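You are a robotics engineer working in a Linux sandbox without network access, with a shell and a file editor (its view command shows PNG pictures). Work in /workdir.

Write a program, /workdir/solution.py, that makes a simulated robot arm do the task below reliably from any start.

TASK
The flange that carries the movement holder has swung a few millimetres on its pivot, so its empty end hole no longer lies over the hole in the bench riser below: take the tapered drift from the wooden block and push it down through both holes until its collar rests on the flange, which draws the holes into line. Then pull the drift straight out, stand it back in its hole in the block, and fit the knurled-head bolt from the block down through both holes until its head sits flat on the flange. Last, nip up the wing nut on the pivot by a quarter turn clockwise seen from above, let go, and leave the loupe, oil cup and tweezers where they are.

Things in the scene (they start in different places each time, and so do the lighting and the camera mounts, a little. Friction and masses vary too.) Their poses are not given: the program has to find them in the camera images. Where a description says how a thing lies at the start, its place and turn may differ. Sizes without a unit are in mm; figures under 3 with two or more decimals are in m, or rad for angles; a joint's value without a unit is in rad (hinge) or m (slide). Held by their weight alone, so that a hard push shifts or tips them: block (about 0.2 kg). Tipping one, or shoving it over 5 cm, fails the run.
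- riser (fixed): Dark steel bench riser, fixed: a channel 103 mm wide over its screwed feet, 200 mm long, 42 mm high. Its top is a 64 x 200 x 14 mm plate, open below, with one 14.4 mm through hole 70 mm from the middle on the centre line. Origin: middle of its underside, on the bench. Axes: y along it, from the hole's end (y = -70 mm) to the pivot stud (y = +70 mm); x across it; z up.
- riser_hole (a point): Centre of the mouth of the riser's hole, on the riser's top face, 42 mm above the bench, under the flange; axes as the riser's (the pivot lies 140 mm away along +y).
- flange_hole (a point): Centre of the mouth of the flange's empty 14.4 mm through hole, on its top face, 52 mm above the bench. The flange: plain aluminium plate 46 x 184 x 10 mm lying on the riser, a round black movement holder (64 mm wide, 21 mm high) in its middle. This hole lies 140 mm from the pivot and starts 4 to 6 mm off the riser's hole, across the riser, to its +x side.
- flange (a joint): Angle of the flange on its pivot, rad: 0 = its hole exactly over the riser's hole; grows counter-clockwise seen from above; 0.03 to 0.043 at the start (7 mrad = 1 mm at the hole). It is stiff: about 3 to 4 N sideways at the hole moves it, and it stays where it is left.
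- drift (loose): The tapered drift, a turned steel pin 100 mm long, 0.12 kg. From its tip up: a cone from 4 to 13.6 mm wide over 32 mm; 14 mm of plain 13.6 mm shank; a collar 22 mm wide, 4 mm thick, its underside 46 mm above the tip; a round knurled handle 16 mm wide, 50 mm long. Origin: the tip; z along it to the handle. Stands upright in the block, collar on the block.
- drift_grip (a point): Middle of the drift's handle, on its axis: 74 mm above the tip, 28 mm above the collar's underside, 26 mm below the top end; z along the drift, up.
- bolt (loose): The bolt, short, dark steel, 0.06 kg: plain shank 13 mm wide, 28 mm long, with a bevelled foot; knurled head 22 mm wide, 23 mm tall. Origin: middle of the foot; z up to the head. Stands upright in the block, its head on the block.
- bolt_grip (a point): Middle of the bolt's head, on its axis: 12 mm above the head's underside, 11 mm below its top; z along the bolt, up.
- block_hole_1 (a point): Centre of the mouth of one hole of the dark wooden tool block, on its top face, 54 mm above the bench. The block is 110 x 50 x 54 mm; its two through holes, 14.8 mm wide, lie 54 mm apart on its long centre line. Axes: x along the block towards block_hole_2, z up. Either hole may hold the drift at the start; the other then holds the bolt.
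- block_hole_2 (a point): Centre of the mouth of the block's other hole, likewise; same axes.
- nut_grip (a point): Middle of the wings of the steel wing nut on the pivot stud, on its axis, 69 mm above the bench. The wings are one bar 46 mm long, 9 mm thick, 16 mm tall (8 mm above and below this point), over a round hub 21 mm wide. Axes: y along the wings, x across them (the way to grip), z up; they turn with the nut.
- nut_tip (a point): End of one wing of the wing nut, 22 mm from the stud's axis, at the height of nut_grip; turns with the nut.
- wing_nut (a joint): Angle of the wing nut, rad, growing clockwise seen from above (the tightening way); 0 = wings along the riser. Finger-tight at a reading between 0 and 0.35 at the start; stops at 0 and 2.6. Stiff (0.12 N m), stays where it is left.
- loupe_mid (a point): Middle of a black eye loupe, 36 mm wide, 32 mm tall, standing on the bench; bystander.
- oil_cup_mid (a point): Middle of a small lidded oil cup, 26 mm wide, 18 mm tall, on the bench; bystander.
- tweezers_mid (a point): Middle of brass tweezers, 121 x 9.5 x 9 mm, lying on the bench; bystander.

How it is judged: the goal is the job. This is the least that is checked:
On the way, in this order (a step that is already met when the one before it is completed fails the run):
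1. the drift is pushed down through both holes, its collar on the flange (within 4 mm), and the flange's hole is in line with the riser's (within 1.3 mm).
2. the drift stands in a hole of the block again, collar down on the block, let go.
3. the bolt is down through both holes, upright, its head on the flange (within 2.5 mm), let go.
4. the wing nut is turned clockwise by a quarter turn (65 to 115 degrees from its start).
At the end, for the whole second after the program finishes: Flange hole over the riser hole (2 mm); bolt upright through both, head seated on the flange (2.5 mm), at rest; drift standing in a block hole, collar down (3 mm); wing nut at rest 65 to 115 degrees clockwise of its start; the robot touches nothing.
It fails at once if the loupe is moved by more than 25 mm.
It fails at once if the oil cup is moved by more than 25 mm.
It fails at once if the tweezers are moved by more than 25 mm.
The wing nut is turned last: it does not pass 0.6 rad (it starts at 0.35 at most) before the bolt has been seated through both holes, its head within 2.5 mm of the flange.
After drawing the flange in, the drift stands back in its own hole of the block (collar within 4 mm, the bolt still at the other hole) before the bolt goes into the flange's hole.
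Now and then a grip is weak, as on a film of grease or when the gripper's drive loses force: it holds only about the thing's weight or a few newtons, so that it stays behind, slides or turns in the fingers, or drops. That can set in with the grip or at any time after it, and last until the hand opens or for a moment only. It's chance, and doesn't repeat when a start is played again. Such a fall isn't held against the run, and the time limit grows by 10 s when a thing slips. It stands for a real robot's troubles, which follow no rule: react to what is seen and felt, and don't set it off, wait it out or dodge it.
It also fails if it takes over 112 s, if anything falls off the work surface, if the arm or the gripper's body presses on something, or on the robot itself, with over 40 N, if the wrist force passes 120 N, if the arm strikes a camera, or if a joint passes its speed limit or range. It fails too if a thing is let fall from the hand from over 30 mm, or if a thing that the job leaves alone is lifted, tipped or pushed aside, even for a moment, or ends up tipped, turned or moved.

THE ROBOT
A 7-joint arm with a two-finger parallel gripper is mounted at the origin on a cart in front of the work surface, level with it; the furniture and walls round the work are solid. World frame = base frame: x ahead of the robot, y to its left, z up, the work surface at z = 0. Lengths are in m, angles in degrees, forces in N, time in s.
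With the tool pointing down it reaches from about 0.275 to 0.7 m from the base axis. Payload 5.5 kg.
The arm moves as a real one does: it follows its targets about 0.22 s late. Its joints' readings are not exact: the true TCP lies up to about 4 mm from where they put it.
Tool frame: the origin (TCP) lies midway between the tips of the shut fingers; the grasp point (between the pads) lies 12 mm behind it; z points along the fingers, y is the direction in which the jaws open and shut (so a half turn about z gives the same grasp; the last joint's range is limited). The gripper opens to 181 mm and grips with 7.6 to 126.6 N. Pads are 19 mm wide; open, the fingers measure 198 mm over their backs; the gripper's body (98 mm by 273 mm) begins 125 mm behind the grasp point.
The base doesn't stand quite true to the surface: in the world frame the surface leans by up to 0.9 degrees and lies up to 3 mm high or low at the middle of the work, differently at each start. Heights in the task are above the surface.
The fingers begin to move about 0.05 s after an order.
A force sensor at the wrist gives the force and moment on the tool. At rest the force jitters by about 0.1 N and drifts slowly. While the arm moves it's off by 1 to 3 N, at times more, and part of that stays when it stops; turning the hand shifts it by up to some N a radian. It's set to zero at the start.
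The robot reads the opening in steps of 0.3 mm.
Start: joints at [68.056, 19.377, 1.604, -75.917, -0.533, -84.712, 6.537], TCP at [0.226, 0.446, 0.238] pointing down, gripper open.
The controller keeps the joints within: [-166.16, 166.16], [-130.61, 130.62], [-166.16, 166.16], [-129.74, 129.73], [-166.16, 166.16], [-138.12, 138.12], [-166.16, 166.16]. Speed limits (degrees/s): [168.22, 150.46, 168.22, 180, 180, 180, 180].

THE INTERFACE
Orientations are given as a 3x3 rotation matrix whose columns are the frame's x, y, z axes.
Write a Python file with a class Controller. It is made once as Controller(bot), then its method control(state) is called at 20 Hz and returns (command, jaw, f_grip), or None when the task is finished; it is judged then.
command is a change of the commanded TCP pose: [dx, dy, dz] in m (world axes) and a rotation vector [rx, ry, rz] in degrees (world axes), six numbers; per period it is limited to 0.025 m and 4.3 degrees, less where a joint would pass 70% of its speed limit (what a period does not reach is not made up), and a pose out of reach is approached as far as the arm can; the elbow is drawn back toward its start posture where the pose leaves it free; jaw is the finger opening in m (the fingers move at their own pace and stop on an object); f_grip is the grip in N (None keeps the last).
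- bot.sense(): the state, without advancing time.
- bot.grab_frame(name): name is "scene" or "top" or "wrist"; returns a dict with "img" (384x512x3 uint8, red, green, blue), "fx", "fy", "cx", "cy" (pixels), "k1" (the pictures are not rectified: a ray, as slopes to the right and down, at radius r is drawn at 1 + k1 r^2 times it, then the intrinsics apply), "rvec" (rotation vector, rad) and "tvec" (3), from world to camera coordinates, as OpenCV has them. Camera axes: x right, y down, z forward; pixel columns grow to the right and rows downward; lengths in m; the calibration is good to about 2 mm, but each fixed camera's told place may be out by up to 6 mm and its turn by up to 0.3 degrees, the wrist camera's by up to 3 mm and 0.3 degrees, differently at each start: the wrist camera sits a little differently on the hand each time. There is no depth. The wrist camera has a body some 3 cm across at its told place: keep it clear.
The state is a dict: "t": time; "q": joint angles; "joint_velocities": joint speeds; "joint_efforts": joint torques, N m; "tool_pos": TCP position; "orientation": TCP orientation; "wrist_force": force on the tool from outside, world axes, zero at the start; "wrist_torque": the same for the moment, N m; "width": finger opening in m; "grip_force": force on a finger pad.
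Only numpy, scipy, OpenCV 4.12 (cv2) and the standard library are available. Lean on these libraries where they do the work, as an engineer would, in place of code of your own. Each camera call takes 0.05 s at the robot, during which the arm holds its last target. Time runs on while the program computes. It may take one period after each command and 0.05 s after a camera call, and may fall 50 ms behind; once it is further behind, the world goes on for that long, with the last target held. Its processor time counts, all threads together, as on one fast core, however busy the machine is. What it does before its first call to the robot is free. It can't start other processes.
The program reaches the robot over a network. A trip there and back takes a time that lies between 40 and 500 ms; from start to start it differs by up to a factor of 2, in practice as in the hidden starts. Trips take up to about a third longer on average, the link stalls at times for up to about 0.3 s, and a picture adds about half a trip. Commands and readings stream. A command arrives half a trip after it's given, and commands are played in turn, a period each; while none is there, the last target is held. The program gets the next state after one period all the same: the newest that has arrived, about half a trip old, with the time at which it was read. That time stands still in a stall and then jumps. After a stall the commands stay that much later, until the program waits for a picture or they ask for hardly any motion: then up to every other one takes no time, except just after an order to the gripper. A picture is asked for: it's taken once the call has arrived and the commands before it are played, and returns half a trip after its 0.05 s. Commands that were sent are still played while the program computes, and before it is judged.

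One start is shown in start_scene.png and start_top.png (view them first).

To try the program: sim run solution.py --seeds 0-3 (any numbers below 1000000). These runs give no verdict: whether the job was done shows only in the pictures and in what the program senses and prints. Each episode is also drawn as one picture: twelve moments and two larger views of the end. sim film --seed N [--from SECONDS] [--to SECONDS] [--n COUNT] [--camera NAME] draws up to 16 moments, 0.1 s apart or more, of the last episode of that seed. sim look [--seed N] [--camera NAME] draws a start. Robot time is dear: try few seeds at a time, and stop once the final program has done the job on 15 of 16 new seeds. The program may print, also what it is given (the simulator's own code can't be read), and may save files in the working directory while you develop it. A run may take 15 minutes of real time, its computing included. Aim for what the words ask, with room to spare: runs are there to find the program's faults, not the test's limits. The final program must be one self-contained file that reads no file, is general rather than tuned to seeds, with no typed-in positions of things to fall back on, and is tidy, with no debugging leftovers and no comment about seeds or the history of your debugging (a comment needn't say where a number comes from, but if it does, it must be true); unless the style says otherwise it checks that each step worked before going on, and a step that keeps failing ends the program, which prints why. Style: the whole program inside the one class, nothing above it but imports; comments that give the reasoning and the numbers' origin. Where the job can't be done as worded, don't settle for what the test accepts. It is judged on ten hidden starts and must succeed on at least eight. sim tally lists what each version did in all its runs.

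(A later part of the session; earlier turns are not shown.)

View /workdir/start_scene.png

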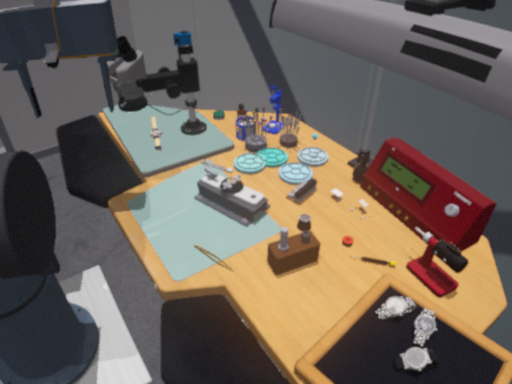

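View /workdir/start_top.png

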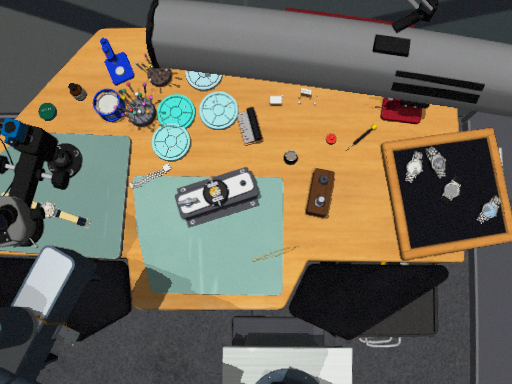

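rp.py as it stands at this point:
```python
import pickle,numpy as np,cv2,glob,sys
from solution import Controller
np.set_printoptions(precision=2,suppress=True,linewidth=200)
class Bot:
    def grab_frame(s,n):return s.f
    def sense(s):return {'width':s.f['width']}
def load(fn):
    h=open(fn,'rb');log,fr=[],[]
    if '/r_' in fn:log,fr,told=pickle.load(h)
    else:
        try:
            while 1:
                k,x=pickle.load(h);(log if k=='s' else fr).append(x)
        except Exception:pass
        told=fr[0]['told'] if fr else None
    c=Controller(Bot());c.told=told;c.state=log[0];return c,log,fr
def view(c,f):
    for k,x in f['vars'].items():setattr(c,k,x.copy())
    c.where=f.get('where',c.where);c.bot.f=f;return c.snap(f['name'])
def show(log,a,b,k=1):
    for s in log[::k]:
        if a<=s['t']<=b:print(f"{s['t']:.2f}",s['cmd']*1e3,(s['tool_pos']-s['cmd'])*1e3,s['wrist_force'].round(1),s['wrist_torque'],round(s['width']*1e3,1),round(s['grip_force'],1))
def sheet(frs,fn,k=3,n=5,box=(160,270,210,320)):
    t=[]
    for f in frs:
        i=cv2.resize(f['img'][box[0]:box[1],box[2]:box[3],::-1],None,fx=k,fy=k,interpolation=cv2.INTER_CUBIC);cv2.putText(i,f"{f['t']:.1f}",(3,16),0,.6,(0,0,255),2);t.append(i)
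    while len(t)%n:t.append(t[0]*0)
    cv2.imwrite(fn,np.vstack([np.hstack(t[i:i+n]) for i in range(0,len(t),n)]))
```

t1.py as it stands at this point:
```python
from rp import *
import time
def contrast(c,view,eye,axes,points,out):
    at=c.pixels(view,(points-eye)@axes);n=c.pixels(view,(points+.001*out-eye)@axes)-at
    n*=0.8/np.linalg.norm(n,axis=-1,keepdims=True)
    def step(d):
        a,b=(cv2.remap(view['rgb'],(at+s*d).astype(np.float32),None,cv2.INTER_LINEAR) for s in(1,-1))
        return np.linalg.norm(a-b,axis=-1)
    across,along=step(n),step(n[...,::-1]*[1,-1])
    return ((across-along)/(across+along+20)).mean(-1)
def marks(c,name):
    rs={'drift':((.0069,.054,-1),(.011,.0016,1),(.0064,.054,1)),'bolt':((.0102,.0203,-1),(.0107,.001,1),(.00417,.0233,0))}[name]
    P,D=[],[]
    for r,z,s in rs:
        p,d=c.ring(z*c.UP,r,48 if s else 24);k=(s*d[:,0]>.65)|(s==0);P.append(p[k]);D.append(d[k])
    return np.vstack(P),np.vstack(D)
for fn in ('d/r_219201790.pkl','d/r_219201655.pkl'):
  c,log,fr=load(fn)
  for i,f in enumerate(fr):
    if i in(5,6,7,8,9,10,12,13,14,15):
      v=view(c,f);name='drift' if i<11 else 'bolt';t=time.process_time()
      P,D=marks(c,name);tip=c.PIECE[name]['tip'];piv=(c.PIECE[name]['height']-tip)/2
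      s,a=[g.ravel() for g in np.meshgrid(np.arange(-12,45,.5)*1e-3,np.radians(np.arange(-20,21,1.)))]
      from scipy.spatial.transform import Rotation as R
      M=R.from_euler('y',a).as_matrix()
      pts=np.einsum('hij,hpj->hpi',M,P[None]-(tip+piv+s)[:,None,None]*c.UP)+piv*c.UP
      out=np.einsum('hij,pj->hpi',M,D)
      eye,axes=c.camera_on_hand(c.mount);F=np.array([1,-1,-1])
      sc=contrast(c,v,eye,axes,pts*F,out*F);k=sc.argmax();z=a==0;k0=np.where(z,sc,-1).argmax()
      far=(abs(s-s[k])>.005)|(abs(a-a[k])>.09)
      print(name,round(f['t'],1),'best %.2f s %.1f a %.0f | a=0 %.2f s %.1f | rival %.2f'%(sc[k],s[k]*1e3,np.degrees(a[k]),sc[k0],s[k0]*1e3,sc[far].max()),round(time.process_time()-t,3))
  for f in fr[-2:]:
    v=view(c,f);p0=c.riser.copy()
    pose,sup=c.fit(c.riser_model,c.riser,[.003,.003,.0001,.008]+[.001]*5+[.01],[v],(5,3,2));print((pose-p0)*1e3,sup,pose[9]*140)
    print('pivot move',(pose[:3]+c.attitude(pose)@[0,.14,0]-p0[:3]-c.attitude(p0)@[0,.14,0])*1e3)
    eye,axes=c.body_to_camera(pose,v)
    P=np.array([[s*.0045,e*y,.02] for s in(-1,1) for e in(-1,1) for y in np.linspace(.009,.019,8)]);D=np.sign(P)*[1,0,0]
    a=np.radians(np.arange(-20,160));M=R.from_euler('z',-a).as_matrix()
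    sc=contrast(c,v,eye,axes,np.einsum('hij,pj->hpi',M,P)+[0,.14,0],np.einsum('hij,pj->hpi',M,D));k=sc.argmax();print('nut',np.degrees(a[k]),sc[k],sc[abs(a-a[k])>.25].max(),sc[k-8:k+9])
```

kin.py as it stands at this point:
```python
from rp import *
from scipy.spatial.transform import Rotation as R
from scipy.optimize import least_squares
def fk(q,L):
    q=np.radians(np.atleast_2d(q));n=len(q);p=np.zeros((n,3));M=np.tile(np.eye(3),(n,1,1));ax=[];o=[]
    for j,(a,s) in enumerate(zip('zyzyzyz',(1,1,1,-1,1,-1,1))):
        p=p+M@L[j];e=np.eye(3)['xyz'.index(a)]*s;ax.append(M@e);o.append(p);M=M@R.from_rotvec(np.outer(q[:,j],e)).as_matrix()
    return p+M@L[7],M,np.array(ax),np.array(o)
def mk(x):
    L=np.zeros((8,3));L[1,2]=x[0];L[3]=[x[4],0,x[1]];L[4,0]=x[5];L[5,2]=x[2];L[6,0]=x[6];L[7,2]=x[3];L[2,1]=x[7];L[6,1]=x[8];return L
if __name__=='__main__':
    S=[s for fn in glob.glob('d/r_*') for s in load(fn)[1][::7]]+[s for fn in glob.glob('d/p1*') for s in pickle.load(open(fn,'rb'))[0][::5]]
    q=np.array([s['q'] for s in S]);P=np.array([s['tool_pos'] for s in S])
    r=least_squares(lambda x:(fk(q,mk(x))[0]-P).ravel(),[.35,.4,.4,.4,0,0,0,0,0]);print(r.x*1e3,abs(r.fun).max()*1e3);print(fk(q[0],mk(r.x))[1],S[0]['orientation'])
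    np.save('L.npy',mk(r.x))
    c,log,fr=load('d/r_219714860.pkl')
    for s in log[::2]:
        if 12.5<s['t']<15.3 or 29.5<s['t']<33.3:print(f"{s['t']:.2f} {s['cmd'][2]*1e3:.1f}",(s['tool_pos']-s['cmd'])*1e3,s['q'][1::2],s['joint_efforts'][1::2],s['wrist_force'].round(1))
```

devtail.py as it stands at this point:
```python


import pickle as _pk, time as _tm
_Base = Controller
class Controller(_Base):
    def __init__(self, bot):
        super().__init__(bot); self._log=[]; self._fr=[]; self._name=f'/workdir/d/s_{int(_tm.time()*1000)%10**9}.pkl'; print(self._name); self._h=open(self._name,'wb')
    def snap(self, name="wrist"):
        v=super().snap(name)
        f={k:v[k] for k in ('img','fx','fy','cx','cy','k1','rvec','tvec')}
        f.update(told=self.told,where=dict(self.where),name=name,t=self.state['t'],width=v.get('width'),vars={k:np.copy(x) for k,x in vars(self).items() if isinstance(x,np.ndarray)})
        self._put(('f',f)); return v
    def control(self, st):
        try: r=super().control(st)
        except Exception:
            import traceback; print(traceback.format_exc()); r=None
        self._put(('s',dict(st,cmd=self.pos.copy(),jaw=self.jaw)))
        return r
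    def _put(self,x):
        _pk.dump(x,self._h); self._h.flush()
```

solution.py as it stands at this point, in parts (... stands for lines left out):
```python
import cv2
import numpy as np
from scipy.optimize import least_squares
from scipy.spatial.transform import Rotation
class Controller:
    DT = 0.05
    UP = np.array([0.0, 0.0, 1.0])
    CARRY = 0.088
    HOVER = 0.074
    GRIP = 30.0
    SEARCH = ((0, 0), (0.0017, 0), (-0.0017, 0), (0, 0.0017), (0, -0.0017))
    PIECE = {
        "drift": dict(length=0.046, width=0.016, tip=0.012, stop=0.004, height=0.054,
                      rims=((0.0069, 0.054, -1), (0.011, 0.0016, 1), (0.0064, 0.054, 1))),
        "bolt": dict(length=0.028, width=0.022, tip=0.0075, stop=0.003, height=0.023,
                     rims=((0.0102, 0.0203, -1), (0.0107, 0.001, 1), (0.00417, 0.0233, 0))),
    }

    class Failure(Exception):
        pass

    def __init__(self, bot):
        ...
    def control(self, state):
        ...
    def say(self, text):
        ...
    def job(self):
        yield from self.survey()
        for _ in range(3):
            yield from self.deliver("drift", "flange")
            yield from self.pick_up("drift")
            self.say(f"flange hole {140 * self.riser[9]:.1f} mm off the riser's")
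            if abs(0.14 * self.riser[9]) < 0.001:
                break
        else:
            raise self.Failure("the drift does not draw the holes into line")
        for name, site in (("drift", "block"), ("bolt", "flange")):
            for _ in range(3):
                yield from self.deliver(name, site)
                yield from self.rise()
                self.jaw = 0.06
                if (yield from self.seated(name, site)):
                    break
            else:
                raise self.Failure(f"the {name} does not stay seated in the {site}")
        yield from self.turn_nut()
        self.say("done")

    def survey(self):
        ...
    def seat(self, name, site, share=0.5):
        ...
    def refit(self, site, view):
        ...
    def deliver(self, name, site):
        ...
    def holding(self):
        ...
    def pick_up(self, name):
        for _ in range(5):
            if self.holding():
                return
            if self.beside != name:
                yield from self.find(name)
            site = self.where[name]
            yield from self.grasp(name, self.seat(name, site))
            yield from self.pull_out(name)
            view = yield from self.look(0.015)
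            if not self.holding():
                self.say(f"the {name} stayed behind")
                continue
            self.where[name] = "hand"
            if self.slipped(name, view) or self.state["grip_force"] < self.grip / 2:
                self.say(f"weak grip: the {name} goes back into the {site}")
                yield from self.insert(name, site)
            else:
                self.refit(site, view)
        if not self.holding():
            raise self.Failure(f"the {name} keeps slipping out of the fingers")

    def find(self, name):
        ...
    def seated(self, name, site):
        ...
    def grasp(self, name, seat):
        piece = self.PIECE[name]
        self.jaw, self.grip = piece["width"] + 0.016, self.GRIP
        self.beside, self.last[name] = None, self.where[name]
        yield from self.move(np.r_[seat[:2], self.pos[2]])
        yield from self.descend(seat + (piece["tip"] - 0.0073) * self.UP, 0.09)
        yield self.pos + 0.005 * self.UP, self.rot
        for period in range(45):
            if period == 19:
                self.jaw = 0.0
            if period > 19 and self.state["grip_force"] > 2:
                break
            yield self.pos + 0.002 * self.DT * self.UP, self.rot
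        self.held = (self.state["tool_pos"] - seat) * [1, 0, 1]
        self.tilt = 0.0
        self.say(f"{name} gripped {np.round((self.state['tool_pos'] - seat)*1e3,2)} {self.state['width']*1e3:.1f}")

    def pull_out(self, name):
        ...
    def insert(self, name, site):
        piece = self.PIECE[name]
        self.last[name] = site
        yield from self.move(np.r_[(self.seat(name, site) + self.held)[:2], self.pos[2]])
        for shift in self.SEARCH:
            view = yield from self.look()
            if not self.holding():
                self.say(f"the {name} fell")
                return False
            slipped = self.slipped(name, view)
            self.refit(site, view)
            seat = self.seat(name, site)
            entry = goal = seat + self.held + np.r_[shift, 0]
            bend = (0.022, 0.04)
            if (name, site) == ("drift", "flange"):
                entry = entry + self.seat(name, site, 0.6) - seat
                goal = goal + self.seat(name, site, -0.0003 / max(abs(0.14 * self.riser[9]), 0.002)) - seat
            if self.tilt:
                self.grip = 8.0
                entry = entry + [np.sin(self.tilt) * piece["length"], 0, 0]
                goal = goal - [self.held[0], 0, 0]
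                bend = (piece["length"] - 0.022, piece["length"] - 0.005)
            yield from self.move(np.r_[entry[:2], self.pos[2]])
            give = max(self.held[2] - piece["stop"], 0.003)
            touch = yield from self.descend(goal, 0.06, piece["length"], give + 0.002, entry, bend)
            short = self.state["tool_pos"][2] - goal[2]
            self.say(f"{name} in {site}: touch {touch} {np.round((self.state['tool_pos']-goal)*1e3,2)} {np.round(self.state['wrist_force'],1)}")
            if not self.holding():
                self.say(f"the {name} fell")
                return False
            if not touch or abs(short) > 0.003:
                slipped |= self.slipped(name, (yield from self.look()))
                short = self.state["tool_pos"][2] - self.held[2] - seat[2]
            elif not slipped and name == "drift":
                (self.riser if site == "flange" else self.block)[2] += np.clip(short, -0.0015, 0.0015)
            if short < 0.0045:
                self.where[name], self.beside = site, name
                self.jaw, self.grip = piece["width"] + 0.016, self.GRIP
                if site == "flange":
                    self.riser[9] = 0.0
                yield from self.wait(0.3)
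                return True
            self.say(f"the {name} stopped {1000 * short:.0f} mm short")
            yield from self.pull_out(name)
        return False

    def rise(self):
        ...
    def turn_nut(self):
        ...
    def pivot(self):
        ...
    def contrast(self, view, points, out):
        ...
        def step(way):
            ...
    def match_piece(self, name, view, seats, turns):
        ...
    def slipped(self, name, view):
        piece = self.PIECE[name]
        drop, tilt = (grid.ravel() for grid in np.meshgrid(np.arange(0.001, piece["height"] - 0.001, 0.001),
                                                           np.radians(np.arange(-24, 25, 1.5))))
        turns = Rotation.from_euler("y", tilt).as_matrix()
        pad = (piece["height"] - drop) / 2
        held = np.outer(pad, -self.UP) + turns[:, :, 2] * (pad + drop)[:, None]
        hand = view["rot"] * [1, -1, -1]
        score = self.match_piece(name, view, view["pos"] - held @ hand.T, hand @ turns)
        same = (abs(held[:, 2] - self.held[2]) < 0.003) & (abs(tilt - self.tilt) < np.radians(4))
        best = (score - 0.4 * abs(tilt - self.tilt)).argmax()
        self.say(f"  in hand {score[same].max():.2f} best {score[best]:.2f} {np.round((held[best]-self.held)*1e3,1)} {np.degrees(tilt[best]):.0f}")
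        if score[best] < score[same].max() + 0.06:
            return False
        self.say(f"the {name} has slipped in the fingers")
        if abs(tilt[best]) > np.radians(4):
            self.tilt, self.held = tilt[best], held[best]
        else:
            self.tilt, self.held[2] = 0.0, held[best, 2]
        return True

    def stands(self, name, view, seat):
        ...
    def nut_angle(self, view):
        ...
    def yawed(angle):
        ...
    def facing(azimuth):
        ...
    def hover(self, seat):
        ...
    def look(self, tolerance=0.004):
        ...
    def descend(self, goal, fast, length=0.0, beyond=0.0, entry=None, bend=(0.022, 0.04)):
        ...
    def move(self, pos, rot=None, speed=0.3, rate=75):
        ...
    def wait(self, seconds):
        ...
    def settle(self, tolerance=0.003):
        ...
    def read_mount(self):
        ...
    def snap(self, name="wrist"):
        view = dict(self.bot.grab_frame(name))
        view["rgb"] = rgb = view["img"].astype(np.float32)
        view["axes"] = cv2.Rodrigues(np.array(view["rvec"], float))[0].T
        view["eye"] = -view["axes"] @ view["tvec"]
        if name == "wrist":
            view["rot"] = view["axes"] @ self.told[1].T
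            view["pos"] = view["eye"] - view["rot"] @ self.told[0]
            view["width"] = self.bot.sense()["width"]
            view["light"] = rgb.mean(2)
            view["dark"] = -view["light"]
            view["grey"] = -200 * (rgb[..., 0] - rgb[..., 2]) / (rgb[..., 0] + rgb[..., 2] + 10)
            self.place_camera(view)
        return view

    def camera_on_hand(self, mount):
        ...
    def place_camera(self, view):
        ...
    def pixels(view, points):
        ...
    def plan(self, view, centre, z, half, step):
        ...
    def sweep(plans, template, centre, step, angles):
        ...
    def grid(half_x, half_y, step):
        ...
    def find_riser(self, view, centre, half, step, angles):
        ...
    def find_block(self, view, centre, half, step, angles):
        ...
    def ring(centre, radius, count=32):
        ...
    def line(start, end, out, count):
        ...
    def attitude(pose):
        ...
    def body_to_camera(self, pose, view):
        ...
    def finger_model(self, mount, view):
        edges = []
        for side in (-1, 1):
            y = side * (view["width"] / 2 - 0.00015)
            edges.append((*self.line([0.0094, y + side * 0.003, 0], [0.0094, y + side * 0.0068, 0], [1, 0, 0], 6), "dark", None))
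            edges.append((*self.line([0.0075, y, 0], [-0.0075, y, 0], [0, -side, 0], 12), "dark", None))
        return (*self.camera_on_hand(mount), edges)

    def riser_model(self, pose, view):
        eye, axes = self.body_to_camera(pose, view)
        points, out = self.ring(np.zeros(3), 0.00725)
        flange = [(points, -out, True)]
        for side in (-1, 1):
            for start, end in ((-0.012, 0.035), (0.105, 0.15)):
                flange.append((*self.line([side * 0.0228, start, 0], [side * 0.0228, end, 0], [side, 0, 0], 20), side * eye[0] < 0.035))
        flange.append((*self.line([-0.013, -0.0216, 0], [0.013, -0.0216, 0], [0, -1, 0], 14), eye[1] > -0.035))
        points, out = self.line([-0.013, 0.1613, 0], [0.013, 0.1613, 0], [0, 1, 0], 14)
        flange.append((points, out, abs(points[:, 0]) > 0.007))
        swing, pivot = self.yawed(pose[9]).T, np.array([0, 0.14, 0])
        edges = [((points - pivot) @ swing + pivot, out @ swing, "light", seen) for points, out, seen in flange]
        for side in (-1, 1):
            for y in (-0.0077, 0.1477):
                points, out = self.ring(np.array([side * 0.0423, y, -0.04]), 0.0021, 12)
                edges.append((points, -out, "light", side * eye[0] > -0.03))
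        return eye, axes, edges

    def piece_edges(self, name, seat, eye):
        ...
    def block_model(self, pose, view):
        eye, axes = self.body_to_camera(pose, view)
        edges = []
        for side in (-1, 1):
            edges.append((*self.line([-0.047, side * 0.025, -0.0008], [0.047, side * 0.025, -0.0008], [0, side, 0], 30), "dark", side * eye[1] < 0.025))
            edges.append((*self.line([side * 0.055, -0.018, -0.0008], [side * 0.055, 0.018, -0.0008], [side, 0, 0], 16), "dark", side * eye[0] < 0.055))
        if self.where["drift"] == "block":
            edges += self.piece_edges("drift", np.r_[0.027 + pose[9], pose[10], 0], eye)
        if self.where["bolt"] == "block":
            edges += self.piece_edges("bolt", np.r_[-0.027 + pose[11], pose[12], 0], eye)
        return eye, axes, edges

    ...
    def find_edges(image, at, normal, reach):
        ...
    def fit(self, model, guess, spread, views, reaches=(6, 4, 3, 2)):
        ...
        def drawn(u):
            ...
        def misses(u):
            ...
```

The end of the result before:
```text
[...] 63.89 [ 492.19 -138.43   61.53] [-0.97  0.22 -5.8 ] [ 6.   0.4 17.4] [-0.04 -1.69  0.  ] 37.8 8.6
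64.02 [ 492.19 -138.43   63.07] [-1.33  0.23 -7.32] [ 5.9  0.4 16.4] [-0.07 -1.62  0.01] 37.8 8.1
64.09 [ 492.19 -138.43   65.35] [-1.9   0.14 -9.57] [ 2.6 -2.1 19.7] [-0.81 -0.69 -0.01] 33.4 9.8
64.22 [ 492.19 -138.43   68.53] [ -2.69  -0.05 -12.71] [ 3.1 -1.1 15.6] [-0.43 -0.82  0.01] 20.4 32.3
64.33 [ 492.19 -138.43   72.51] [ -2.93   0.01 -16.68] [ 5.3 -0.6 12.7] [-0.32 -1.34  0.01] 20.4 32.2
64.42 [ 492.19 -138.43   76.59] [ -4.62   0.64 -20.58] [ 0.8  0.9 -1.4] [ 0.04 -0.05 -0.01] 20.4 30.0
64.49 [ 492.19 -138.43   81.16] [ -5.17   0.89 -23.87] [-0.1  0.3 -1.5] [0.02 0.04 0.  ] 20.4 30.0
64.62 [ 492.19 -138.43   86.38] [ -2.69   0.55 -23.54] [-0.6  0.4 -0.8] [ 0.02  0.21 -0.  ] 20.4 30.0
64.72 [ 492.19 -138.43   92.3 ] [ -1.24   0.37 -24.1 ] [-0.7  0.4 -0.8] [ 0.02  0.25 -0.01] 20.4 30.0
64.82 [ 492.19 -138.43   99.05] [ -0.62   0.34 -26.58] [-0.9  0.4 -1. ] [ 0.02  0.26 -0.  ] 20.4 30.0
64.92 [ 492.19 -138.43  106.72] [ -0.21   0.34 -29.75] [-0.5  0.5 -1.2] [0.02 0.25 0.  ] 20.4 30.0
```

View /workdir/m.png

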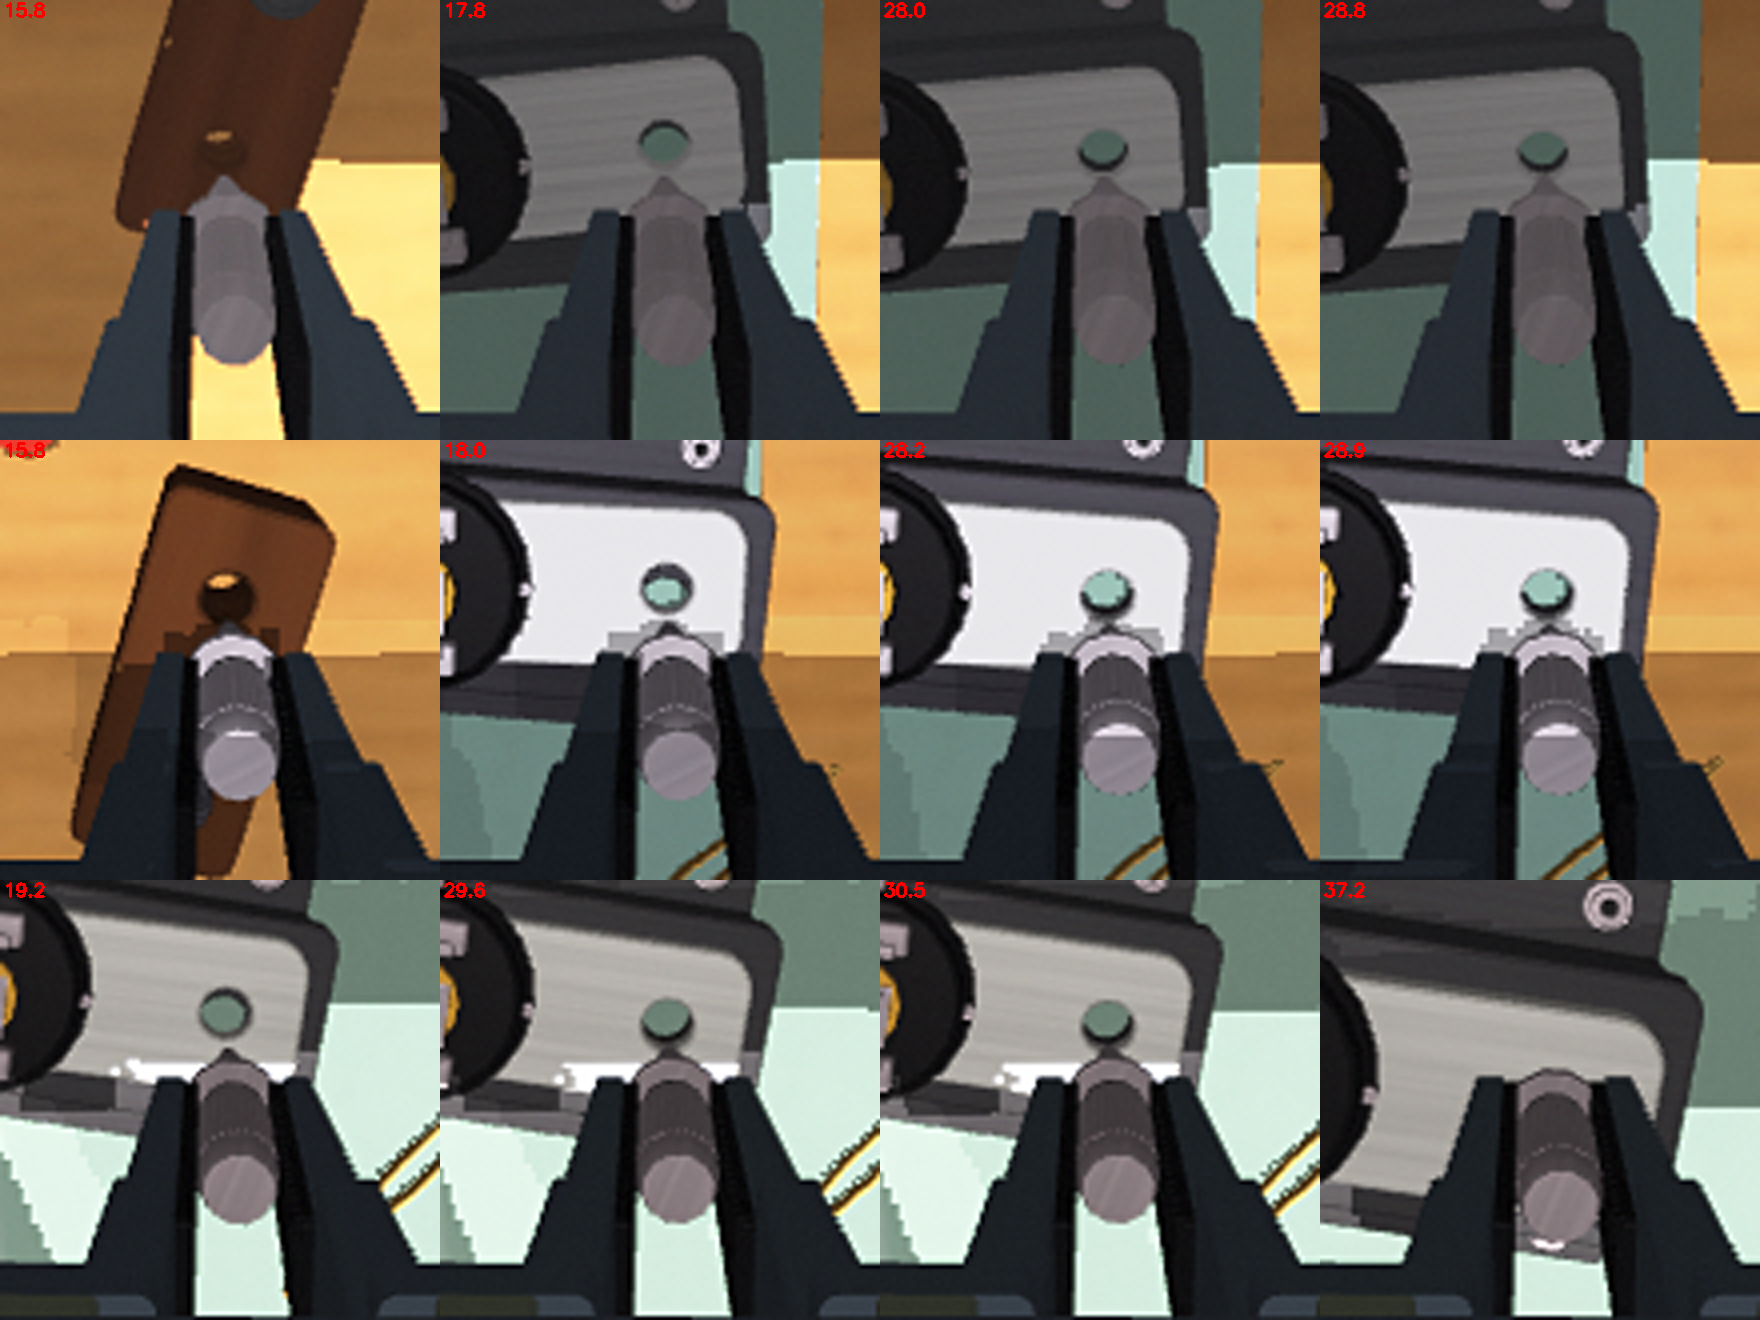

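```bash
cd /workdir; cat > t2.py <<'E'
from rp import *
import solution,re
files=dict(s1='d/r_219201790.pkl',s20='d/r_219201655.pkl',s2='d/r_219715214.pkl',s25='d/r_219714860.pkl',s3='d/s_220248645.pkl',s4='d/s_220249946.pkl',s5='d/s_220250650.pkl',s6='d/s_220251024.pkl')
short=dict(s1=-1.45,s20=-1.0,s2=-1.0,s25=-.8,s3=-1.4,s4=-1.2,s5=-1.9,s6=-1.4)
def run(subs):
    src=open('solution.py').read()
    for a,b in subs:assert a in src,a;src=src.replace(a,b)
    ns={};exec(src,ns);out=[]
    for k,fn in files.items():
        _,log,fr=load(fn);c=ns['Controller'](Bot());c.told=_.told
        V=fr[5]['vars'];vs=[]
        for f in fr[1:5]:c.bot.f=f;vs.append(c.snap())
        c.mount=c.fit(c.finger_model,np.zeros(6),[.002]*3+[.003]*3,vs[:3],(7,5,3,2))[0]
        for v in vs:c.place_camera(v)
        sp=[0.005] * 3 + [0.03, 0.01, 0.01, 0.004, 0.004, 0.012]
        r,rs=c.fit(c.riser_model,np.r_[V['riser'][:4],np.zeros(5),.036],sp+[.01],vs[:2])
        b,bs=c.fit(c.block_model,np.r_[V['block'][:4],np.zeros(9)],sp+[.0004]*4,vs[2:])
        d=lambda b:(b[:3]+c.attitude(b)@[.027,0,0])[2];bo=(b[:3]+c.attitude(b)@[-.027,0,0])[2]
        rel=short[k]+1e3*((V['riser'][2]-r[2])-(d(V['block'])-d(b)))
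        print(k,c.mount*1e3,'riser z %.2f swing %.2f bolt z %.2f short %.2f'%(r[2]*1e3,r[9]*140,bo*1e3,rel),round(rs,2),round(bs,2));out.append(rel)
    print(np.mean(out),np.std(out))
if __name__=='__main__':
  for fn in sorted(glob.glob('d/p1*')):
    log,fr=pickle.load(open(fn,'rb'));print([round(s['tool_pos'][2]*1e3,2) for s in log if s['wrist_force'][2]>1.8 and s['tool_pos'][2]<.056][:2],log[200]['tool_pos'])
  run([])
  run([("self.line([0.0075, y, 0], [-0.0075, y, 0]","self.line([0.0075, y, -0.0012], [-0.0075, y, -0.0012]"),("side * 0.025,","side * 0.0248,"),("side * 0.055,","side * 0.0548,")])
E
python3 t2.py
```

```text
[np.float64(51.45), np.float64(51.37)] [0.55 0.04 0.05]
[np.float64(51.48), np.float64(51.45)] [0.46 0.08 0.05]
s1 [0.5  2.1  0.41 0.36 1.38 3.2 ] riser z 50.40 swing 4.91 bolt z 49.06 short -1.42 1.0 0.99
s20 [-0.32  0.27  1.45  0.08  0.1   0.71] riser z 49.63 swing 4.77 bolt z 52.66 short -0.99 0.99 0.98
s2 [ 1.35 -0.39 -0.5   0.62 -0.05 -2.31] riser z 49.85 swing 5.48 bolt z 47.07 short -0.98 0.99 0.99
s25 [0.36 2.07 0.41 0.27 1.92 3.05] riser z 49.69 swing 4.57 bolt z 51.89 short -0.79 0.98 0.99
s3 [-0.55  0.29  1.55 -0.01  0.53  1.54] riser z 47.04 swing 4.37 bolt z 47.04 short -1.37 0.96 0.91
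s4 [-0.99  0.2  -2.23 -0.91  0.53  3.37] riser z 53.62 swing 5.49 bolt z 53.74 short -1.22 0.98 0.99
s5 [-2.5  -0.2  -0.81 -1.53 -1.13 -2.2 ] riser z 50.26 swing 4.30 bolt z 45.50 short -1.89 0.99 0.99
s6 [-0.38 -0.27  2.21  0.19 -0.57  2.53] riser z 52.31 swing 6.17 bolt z 52.82 short -1.40 0.99 1.0
-1.257463047141063 0.32174984510196497
s1 [ 0.87  2.09 -0.77  0.32  1.42  3.39] riser z 51.58 swing 4.91 bolt z 50.66 short -0.86 1.0 0.99
s20 [0.05 0.28 0.28 0.07 0.06 0.74] riser z 50.79 swing 4.77 bolt z 54.46 short -0.47 0.99 0.97
s2 [ 1.71 -0.36 -1.65  0.62 -0.22 -2.29] riser z 51.01 swing 5.48 bolt z 48.78 short -0.56 0.99 1.0
s25 [ 0.79  1.99 -0.78  0.25  2.09  2.26] riser z 50.87 swing 4.57 bolt z 53.57 short -0.45 0.98 0.99
s3 [-0.19  0.27  0.35  0.01  0.58  1.46] riser z 48.23 swing 4.37 bolt z 49.01 short -0.50 0.96 0.91
s4 [-0.64  0.15 -3.42 -0.9   0.71  3.32] riser z 54.79 swing 5.49 bolt z 55.48 short -0.80 0.98 0.98
s5 [-2.16 -0.18 -2.02 -1.54 -1.18 -2.2 ] riser z 51.47 swing 4.30 bolt z 47.23 short -1.50 0.99 0.99
s6 [-0.02 -0.25  1.05  0.15 -0.66  2.58] riser z 53.47 swing 6.17 bolt z 54.38 short -1.13 0.99 0.99
-0.7864924617885489 0.34949224185960137
```

```bash
cd /workdir; python3 - <<'E'
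s=open('solution.py').read()
s=s.replace("self.line([0.0075, y, 0], [-0.0075, y, 0]","self.line([0.0075, y, -0.0008], [-0.0075, y, -0.0008]").replace("side * 0.025,","side * 0.0248,").replace("side * 0.055,","side * 0.0548,")
s=s.replace("side * 0.0248, -0.0008]","side * 0.0248, -0.0018]").replace("0.018, -0.0008]","0.018, -0.0018]")
open('solution.py','w').write(s)
E
cat > t3.py <<'E'
from t2 import *
run([])
def swing(subs):
    src=open('solution.py').read()
    for a,b in subs:assert a in src,a;src=src.replace(a,b)
    ns={};exec(src,ns);print(subs)
    for k in ('s3','s4','s5','s6','s2','s25'):
        _,log,fr=load(files[k]);c=ns['Controller'](Bot());c.told=_.told;c.state=log[0];c.say=lambda t:None;o=[]
        for f in fr[5:]:
            if f['name']!='wrist':continue
            v=view(c,f)
            if np.linalg.norm(v['pos'][:2]-c.riser[:2])<.02 and v['pos'][2]>.1:
                c.refit('flange',v);o.append(c.riser[9]*140)
        print(k,np.array(o))
swing([])
A=('flange = [(points, -out, True)]','flange = [(points, -out, (out @ eye > -0.02))]')
B=('view["dark"] = -view["light"]','view["dark"] = -view["light"]; view["light"] = 2*rgb.min(2)-rgb.max(2)')
C=('side * eye[0] < 0.035','True')
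swing([A]);swing([B]);swing([A,B]);swing([A,B,C])
E
python3 t3.py
```

```text
s1 [ 0.76  2.08 -0.37  0.34  1.42  3.12] riser z 51.17 swing 4.91 bolt z 50.74 short -0.29 1.0 0.99
s20 [-0.08  0.28  0.67  0.08  0.05  0.69] riser z 50.40 swing 4.77 bolt z 54.64 short 0.01 0.99 0.98
s2 [ 1.58 -0.37 -1.26  0.62 -0.2  -2.36] riser z 50.61 swing 5.48 bolt z 48.67 short -0.37 0.99 0.99
s25 [ 0.65  2.   -0.38  0.26  2.06  2.43] riser z 50.46 swing 4.57 bolt z 53.42 short -0.29 0.98 0.98
s3 [-0.31  0.28  0.75  0.01  0.55  1.4 ] riser z 47.83 swing 4.37 bolt z 49.31 short 0.25 0.96 0.9
s4 [-0.76  0.18 -3.01 -0.9   0.59  3.36] riser z 54.39 swing 5.49 bolt z 55.40 short -0.58 0.98 0.98
s5 [-2.27 -0.19 -1.62 -1.53 -1.14 -2.14] riser z 51.07 swing 4.30 bolt z 47.27 short -1.14 0.99 0.99
s6 [-0.14 -0.25  1.43  0.16 -0.65  2.53] riser z 53.08 swing 6.17 bolt z 54.13 short -1.01 0.99 0.98
-0.4288779088297227 0.4427707442572674
[]
s3 [4.57 1.26 2.63 1.2  1.44 2.45]
s4 [5.62 1.08 1.17 1.05 0.95 0.95 1.05 0.66]
s5 [4.47 1.53 1.5  1.54 1.53 1.38]
s6 [6.21 1.62 1.7  1.36 1.31 1.41 1.48 1.53 1.45 1.58]
s2 [ 5.37 -1.61 -1.4  -0.81 -0.69  0.05]
s25 [ 4.81 -1.25 -1.59 -0.73]
[('flange = [(points, -out, True)]', 'flange = [(points, -out, (out @ eye > -0.02))]')]
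s3 [4.5  0.87 0.79 0.83 0.85 0.93]
s4 [5.73 1.06 1.2  0.98 0.98 0.97 1.11 0.71]
s5 [4.7  1.62 1.57 1.67 1.58 1.47]
s6 [6.34 1.69 1.68 1.33 1.37 1.51 1.53 1.55 1.49 1.58]
s2 [ 5.48 -1.51 -1.36 -0.74 -0.66  0.12]
s25 [ 4.51 -1.82 -1.68 -0.79]
[('view["dark"] = -view["light"]', 'view["dark"] = -view["light"]; view["light"] = 2*rgb.min(2)-rgb.max(2)')]
s3 [4.62 0.84 0.86 0.88 0.85 0.91]
s4 [5.52 0.76 0.89 0.7  0.67 0.62 0.78 0.63]
s5 [4.45 1.35 1.18 1.35 1.27 1.15]
s6 [6.23 1.42 1.42 1.13 1.04 1.2  1.26 1.28 1.19 1.27]
s2 [ 5.4  -1.79 -1.7  -1.1  -0.9   0.02]
s25 [ 4.75 -1.76 -1.64 -0.77]
[('flange = [(points, -out, True)]', 'flange = [(points, -out, (out @ eye > -0.02))]'), ('view["dark"] = -view["light"]', 'view["dark"] = -view["light"]; view["light"] = 2*rgb.min(2)-rgb.max(2)')]
s3 [4.41 0.56 0.6  0.57 0.62 0.6 ]
s4 [5.69 0.69 0.88 0.67 0.64 0.58 0.71 0.67]
s5 [4.67 1.35 1.22 1.41 1.29 1.22]
s6 [6.26 1.39 1.35 1.03 0.94 1.25 1.27 1.17 1.21 1.18]
s2 [ 5.46 -1.77 -1.7  -1.06 -0.98  0.09]
s25 [ 4.57 -1.84 -1.72 -0.84]
[('flange = [(points, -out, True)]', 'flange = [(points, -out, (out @ eye > -0.02))]'), ('view["dark"] = -view["light"]', 'view["dark"] = -view["light"]; view["light"] = 2*rgb.min(2)-rgb.max(2)'), ('side * eye[0] < 0.035', 'True')]
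s3 [5.72 2.33 2.36 2.32 2.39 2.42]
s4 [5.47 0.56 0.68 0.54 0.53 0.42 0.53 0.61]
s5 [4.37 0.91 0.85 0.98 0.91 0.82]
s6 [6.13 1.19 1.14 0.83 0.77 0.97 1.05 0.99 0.92 0.97]
s2 [ 5.52 -1.64 -1.61 -1.   -0.86  0.32]
s25 [ 5.03 -1.28 -1.18 -0.28]
```

```bash
cd /workdir; python3 - <<'E'
s=open('solution.py').read()
def R(a,b):
    global s
    assert a in s,a
    s=s.replace(a,b)
R('flange = [(points, -out, True)]','flange = [(points, -out, out @ eye > -0.02)]')
R('''            view["dark"] = -view["light"]
''','''            view["dark"] = -view["light"]
            view["steel"] = 2 * rgb.min(2) - rgb.max(2)
''')
R('out @ swing, "light", seen)','out @ swing, "steel", seen)')
R('''                goal = goal + self.seat(name, site, -0.0003 / max(abs(0.14 * self.riser[9]), 0.002)) - seat
''','''                goal = goal + self.seat(name, site, 0) - seat - np.sign(self.riser[9]) * self.overdraw * self.attitude(self.riser)[:, 0]
''')
R('''        for _ in range(3):
            yield from self.deliver("drift", "flange")
''','''        for self.overdraw in (0.0009, 0.0013, 0.0017):
            yield from self.deliver("drift", "flange")
''')
R('''if period > 19 and self.state["grip_force"] > 2:''','''if self.state["width"] < piece["width"] + 0.001:''')
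R("tip=0.0075, stop=0.003","tip=0.0085, stop=0.003")
R("tip=0.012, stop=0.004","tip=0.012, stop=0.005")
R('''(abs(held[:, 2] - self.held[2]) < 0.003) & (abs(tilt - self.tilt) < np.radians(4))''','''(abs(held[:, 2] - self.held[2]) < 0.0036) & (abs(tilt - self.tilt) < np.radians(5))''')
R("if abs(tilt[best]) > np.radians(4):","if abs(tilt[best]) > np.radians(5):")
R('self.state["grip_force"] < self.grip / 2','self.state["grip_force"] < 0.75 * self.grip')
R("            if not touch or abs(short) > 0.003:","            if not touch or abs(short) > 0.0025:")
open('solution.py','w').write(s)
s=open('devtail.py').read()
s=s.replace("        try: r=super()","""        w=self.jaw==0 and 0.011<st['width']<0.0215 and st['grip_force']<0.8*self.grip
        self._w=getattr(self,'_w',0)+1 if w else 0
        if self._w==4: print('   [low grip force %.1f at %.1f]'%(st['grip_force'],st['t']))
        try: r=super()""")
open('devtail.py','w').write(s)
E
python3 -c "
from t2 import *
run([])"; cat solution.py devtail.py > dev.py; sim run dev.py --seeds 5-12 > o.txt; grep -v "refit block\|in hand\|drawn\|  nut " o.txt
```

```text
s1 [ 0.76  2.08 -0.37  0.34  1.42  3.12] riser z 50.85 swing 5.01 bolt z 50.74 short 0.03 0.99 0.99
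s20 [-0.08  0.28  0.67  0.08  0.05  0.69] riser z 50.26 swing 4.75 bolt z 54.64 short 0.15 0.99 0.98
s2 [ 1.58 -0.37 -1.26  0.62 -0.2  -2.36] riser z 50.60 swing 5.45 bolt z 48.67 short -0.36 0.99 0.99
s25 [ 0.65  2.   -0.38  0.26  2.06  2.43] riser z 50.55 swing 4.59 bolt z 53.42 short -0.37 1.0 0.98
s3 [-0.31  0.28  0.75  0.01  0.55  1.4 ] riser z 47.92 swing 4.38 bolt z 49.31 short 0.17 0.97 0.9
s4 [-0.76  0.18 -3.01 -0.9   0.59  3.36] riser z 54.35 swing 5.53 bolt z 55.40 short -0.54 0.98 0.98
s5 [-2.27 -0.19 -1.62 -1.53 -1.14 -2.14] riser z 50.83 swing 4.38 bolt z 47.27 short -0.91 1.0 0.99
s6 [-0.14 -0.25  1.43  0.16 -0.65  2.53] riser z 53.01 swing 6.17 bolt z 54.13 short -0.94 1.0 0.98
-0.34639197737279703 0.41197359614347806
seed 5: ran (112.16 s, 2.68 s of it while the program computed)
  peaks (forces smoothed over 0.04 s; joint_speed as a share of its limit): {'wrist_N': 40.1, 'joint_speed': 0.3}
  printed:
    /workdir/d/s_220783023.pkl
      9.6 s  riser [450.4, 138.7, 50.9, 6119.0, 6.8, 7.8, -1.3, -1.4, -4.0, 31.4] 0.99 block [490.6, -185.1, 47.3, 397.3, 14.5, 3.7, -1.8, 2.7, -13.6, 0.1, -0.1, 0.2, -0.0] 0.98 [0.99, 0.67]
     13.9 s  drift gripped [ 0.06  0.25 11.88] 15.3
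     18.9 s    refit riser [ 0.25 -0.19] swing 4.55 0.94
     22.6 s  drift in flange: touch True [ 0.2   0.15 10.38] [ 3.2 -1.9 -0.1]
     23.3 s  the drift stopped 8 mm short
     25.8 s    refit riser [-0.2   0.08] swing -1.42 0.92
     29.9 s  drift in flange: touch True [-0.89  0.15  2.37] [-8.2 -0.   2.5]
     32.8 s  drift gripped [ 0.08  0.18 11.93] 15.3
     35.0 s  the drift has slipped in the fingers
     35.0 s  weak grip: the drift goes back into the flange
     35.8 s    refit riser [ 0.31 -0.05] swing 1.69 0.93
     44.0 s  drift in flange: touch True [  0.11   0.22 -17.32] [-0.1 -0.8 10.7]
     47.4 s  drift gripped [-0.19  0.4  11.77] 15.3
     49.6 s  the drift has slipped in the fingers
     49.6 s  weak grip: the drift goes back into the flange
     50.3 s    refit riser [-0.06  0.07] swing 1.67 0.91
     56.9 s  drift in flange: touch True [ 0.2   0.15 -7.52] [ 0.5 -1.7 12.4]
     60.4 s  drift gripped [ 0.1   0.28 11.88] 15.6
     62.6 s    refit riser [0.03 0.07] swing 1.39 0.92
     62.6 s  flange hole 1.4 mm off the riser's
     63.5 s    refit riser [0.14 0.02] swing 1.30 0.93
     68.3 s  drift in flange: touch True [ 0.33  0.14 -0.1 ] [ 1.7 -2.4  8.5]
     71.0 s  drift gripped [ 0.11 -0.36 11.84] 16.9
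     73.2 s    refit riser [-0.11  0.03] swing 0.87 0.92
     73.2 s  flange hole 0.9 mm off the riser's
     80.3 s  drift in block: touch True [0.2  0.13 1.84] [-2.1  1.3 12.7]
     81.8 s    drift stands 0.62 [ 0.5 -0.5  0. ]
     83.3 s    bolt stands 0.57 [0.5 0.  0. ]
     87.4 s  bolt gripped [0.09 0.2  8.44] 19.7
       [low grip force 5.1 at 87.8]
     92.3 s    refit riser [ 0.03 -0.03] swing 0.90 0.92
     96.2 s  bolt in flange: touch True [0.11 0.15 1.97] [-3.6  0.3 15.8]
     97.8 s    refit riser [-0.01  0.1 ] swing 0.64 0.80
     97.8 s    bolt stands 0.64 [ 0.5 -0.5  0. ]
    100.5 s    refit riser [ 1.14 -0.68] swing 0.57 1.00
    100.5 s  wing nut turned 0 degrees, at 8
    110.1 s    refit riser [0.27 0.67] swing 0.64 0.83
    110.1 s  wing nut turned 88 degrees, at 96
    110.1 s  done
seed 6: ran (66.61 s, 2.0 s of it while the program computed)
  peaks (forces smoothed over 0.04 s; joint_speed as a share of its limit): {'wrist_N': 42.37, 'joint_speed': 0.3}
  printed:
    /workdir/d/s_220782973.pkl
      9.7 s  riser [482.4, 45.3, 53.0, 6189.0, 1.0, 16.0, 0.1, -0.8, -3.9, 43.8] 1.00 block [556.7, -101.8, 53.4, -301.2, 13.5, 24.7, -2.8, 2.7, -12.2, 0.1, 0.2, 0.3, -0.2] 0.98 [1.0, 0.7]
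     13.9 s  drift gripped [ 0.09  0.22 11.99] 15.3
     18.3 s    refit riser [ 0.13 -0.26] swing 6.18 0.93
     23.5 s  drift in flange: touch True [ 0.35  0.21 -0.8 ] [ 1.7 -2.1 11.8]
     26.2 s  drift gripped [ 0.05  0.31 11.88] 15.3
     28.4 s    refit riser [-0.13  0.01] swing 0.85 0.93
     28.4 s  flange hole 0.9 mm off the riser's
     35.1 s  drift in block: touch True [ 0.29  0.16 -0.41] [-0.9  0.2  6.3]
     36.6 s    drift stands 0.64 [ 0.5 -1.   0. ]
     38.4 s    bolt stands 0.60 [ 0.5 -0.5  0. ]
     42.4 s  bolt gripped [0.12 0.21 8.47] 19.7
     46.4 s    refit riser [ 0.04 -0.08] swing 0.77 0.91
     50.8 s  bolt in flange: touch True [0.13 0.21 0.23] [-3.  -0.6 10.4]
     52.4 s    refit riser [ 0.08 -0.06] swing 0.54 0.78
     52.4 s    bolt stands 0.70 [0.5 0.  0. ]
     55.4 s    refit riser [ 1.34 -1.02] swing 0.71 0.94
     55.4 s  wing nut turned 0 degrees, at 12
     64.7 s    refit riser [-0.16  0.39] swing 0.41 0.82
     64.7 s  wing nut turned 89 degrees, at 101
     64.7 s  done
seed 7: ran (9.46 s, 0.25 s of it while the program computed)
  peaks (forces smoothed over 0.04 s; joint_speed as a share of its limit): {'wrist_N': 1.68, 'joint_speed': 0.19}
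  printed:
    /workdir/d/s_220784741.pkl
    Stopped: the block is not to be seen
seed 8: ran (67.87 s, 1.94 s of it while the program computed)
  peaks (forces smoothed over 0.04 s; joint_speed as a share of its limit): {'wrist_N': 40.12, 'joint_speed': 0.31}
  printed:
    /workdir/d/s_220783281.pkl
      9.4 s  riser [450.3, 131.4, 50.5, 235.7, -1.8, 10.1, 0.7, -1.5, -6.8, 42.2] 0.98 block [481.9, -117.4, 51.5, -18.0, -1.6, 14.1, 0.3, 2.5, -12.7, 0.1, 0.1, 0.1, 0.1] 1.00 [1.0, 0.67]
     13.7 s  drift gripped [ 0.06  0.25 11.86] 15.3
     18.4 s    refit riser [ 0.13 -0.35] swing 5.89 0.94
     23.6 s  drift in flange: touch True [ 0.33  0.33 -0.55] [1.3 5.9 9. ]
     26.4 s  drift gripped [ 0.12  0.23 11.85] 15.3
     28.5 s    refit riser [0.01 0.19] swing 0.73 0.93
     28.5 s  flange hole 0.7 mm off the riser's
     35.6 s  drift in block: touch True [ 0.24  0.22 -0.23] [-1.3  1.5  6.9]
     37.0 s    drift stands 0.67 [0.5 0.  0. ]
     38.5 s    bolt stands 0.54 [0.5 0.  0. ]
     42.5 s  bolt gripped [0.1  0.32 8.41] 19.7
     46.7 s    refit riser [-0.02 -0.22] swing 0.87 0.91
     51.1 s  bolt in flange: touch True [0.08 0.24 0.24] [-3.9  1.9 11.8]
     52.7 s    refit riser [-0.01  0.2 ] swing 0.53 0.82
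     52.7 s    bolt stands 0.61 [0. 0. 0.]
     56.4 s    refit riser [ 1.34 -0.44] swing 0.14 0.94
     56.4 s  wing nut turned 0 degrees, at 8
     65.8 s    refit riser [-0.37  0.1 ] swing 0.31 0.75
     65.8 s  wing nut turned 89 degrees, at 97
     65.8 s  done
seed 9: ran (64.46 s, 2.23 s of it while the program computed)
  peaks (forces smoothed over 0.04 s; joint_speed as a share of its limit): {'wrist_N': 22.65, 'joint_speed': 0.31}
  printed:
    /workdir/d/s_220818785.pkl
      9.5 s  riser [567.6, 53.9, 48.6, 226.3, -0.7, 11.0, 0.9, -0.2, -6.0, 41.1] 0.97 block [460.7, -171.4, 53.4, 3091.2, 4.6, -13.0, 0.4, -2.8, -11.4, -0.1, -0.0, 0.1, -0.1] 0.99 [0.67, 0.98]
     13.4 s  drift gripped [ 0.12  0.32 11.94] 15.3
     17.7 s    refit riser [ 0.21 -0.13] swing 5.89 0.92
     22.1 s  drift in flange: touch True [0.44 0.21 1.32] [1.6 0.9 9.2]
     24.7 s  drift gripped [ 0.08  0.04 11.87] 15.3
     26.9 s    refit riser [0.28 0.02] swing 0.36 0.92
     26.9 s  flange hole 0.4 mm off the riser's
     33.6 s  drift in block: touch True [ 0.24  0.2  -0.34] [-1.2  0.6  7.1]
     34.9 s    drift stands 0.67 [0. 0. 0.]
     36.3 s    bolt stands 0.58 [0. 0. 0.]
     40.3 s  bolt gripped [0.01 0.39 8.4 ] 21.3
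     44.3 s    refit riser [-0.05  0.01] swing 0.44 0.89
     48.6 s  bolt in flange: touch True [ 0.23  0.22 -0.25] [-1.6  0.3  6.8]
     50.1 s    refit riser [-0.01  0.09] swing 0.37 0.81
     50.1 s    bolt stands 0.64 [0.5 0.  0. ]
     53.6 s    refit riser [ 0.6  -0.17] swing 0.06 1.00
     53.6 s  wing nut turned 0 degrees, at 18
     62.4 s    refit riser [-0.    0.05] swing 0.25 0.88
     62.4 s  wing nut turned 90 degrees, at 108
     62.4 s  done
seed 10: ran (63.08 s, 2.05 s of it while the program computed)
  peaks (forces smoothed over 0.04 s; joint_speed as a share of its limit): {'wrist_N': 35.23, 'joint_speed': 0.3}
  printed:
    /workdir/d/s_220949945.pkl
      9.3 s  riser [499.6, 41.5, 51.5, 6006.9, 0.3, 11.2, -0.1, 0.1, -5.5, 37.8] 0.99 block [547.8, -66.0, 52.9, 3510.6, -11.1, -10.1, -0.6, -0.5, -7.5, -0.2, 0.0, 0.0, 0.0] 0.99 [0.69, 1.0]
     13.4 s  drift gripped [ 0.12  0.23 11.92] 16.9
     17.3 s    refit riser [ 0.3  -0.19] swing 5.20 0.93
     21.8 s  drift in flange: touch True [0.34 0.18 0.46] [ 1.7 -1.3  7.7]
     24.5 s  drift gripped [-0.17  0.29 11.8 ] 15.3
     26.7 s    refit riser [-0.06 -0.02] swing 0.15 0.93
     26.7 s  flange hole 0.2 mm off the riser's
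     33.2 s  drift in block: touch True [ 0.29  0.3  -0.26] [-1.8  0.2  8.4]
     34.6 s    drift stands 0.59 [ 0.5 -0.5  0. ]
     36.0 s    bolt stands 0.55 [0.5 0.  0. ]
     40.0 s  bolt gripped [-0.05 -0.    8.56] 19.7
     43.7 s    refit riser [-0.04  0.02] swing 0.11 0.93
     48.0 s  bolt in flange: touch True [ 0.22  0.23 -0.43] [-1.   0.7  6.2]
     49.5 s    refit riser [ 0.12 -0.01] swing 0.17 0.81
     49.5 s    bolt stands 0.64 [0.5 0.5 0. ]
     52.0 s    refit riser [ 1.23 -0.59] swing 0.01 0.87
     52.0 s  wing nut turned 0 degrees, at 1
     61.2 s    refit riser [-0.25  0.01] swing 0.05 0.78
     61.2 s  wing nut turned 90 degrees, at 91
     61.2 s  done
seed 11: ran (62.03 s, 1.97 s of it while the program computed)
  peaks (forces smoothed over 0.04 s; joint_speed as a share of its limit): {'wrist_N': 36.71, 'joint_speed': 0.3}
  printed:
    /workdir/d/s_220963142.pkl
      8.7 s  riser [507.8, 59.2, 47.6, 6049.7, -9.9, 1.4, 1.7, 0.2, -7.9, 42.4] 1.00 block [555.3, -92.0, 50.8, 3119.2, -24.8, -0.1, -4.1, -1.4, -11.6, -0.2, 0.4, 0.0, 0.3] 0.99 [0.67, 1.0]
     12.7 s  drift gripped [ 0.06  0.24 11.84] 16.9
     16.6 s    refit riser [ 0.28 -0.27] swing 5.90 0.95
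     20.8 s  drift in flange: touch True [0.33 0.18 2.56] [-0.5 -1.  18.2]
     24.1 s  drift gripped [ 0.04  0.27 11.84] 15.6
     26.3 s    refit riser [-0.05  0.05] swing 0.58 0.96
     26.3 s  flange hole 0.6 mm off the riser's
     32.7 s  drift in block: touch True [ 0.32  0.19 -0.4 ] [-1.3  0.8  6.5]
     34.0 s    drift stands 0.66 [ 0.  -0.5  0. ]
     35.4 s    bolt stands 0.58 [ 0.  -0.5  0. ]
     39.3 s  bolt gripped [0.02 0.71 8.5 ] 19.7
     43.1 s    refit riser [-0.02 -0.02] swing 0.67 0.93
     47.6 s  bolt in flange: touch True [ 0.18  0.19 -0.28] [-4.1 -3.5 11.8]
     49.0 s    refit riser [ 0.04 -0.21] swing 0.63 0.82
     49.0 s    bolt stands 0.68 [0.  0.5 0. ]
     51.3 s    refit riser [ 1.24 -0.59] swing 0.57 0.94
     51.3 s  wing nut turned 0 degrees, at 5
     60.0 s    refit riser [-0.38  0.2 ] swing 0.58 0.75
     60.0 s  wing nut turned 87 degrees, at 92
     60.0 s  done
seed 12: stopped at 11.53 s: the arm or the gripper's body pressed on something with over 40 N (arm wrist1 on bench_lamp_c0) (11.53 s, 0.77 s of it while the program computed)
  peaks (forces smoothed over 0.04 s; joint_speed as a share of its limit): {'wrist_N': 1.99, 'joint_speed': 0.21}
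  printed:
    /workdir/d/s_220984503.pkl
      9.7 s  riser [460.5, 142.0, 51.0, 6034.0, -6.9, -3.9, 1.8, 2.5, -2.9, 35.5] 1.00 block [559.9, -173.4, 54.8, 283.9, -2.6, 2.7, 0.7, 4.8, -12.8, 0.2, -0.0, 0.2, -0.0] 1.00 [1.0, 0.69]
8 run
```

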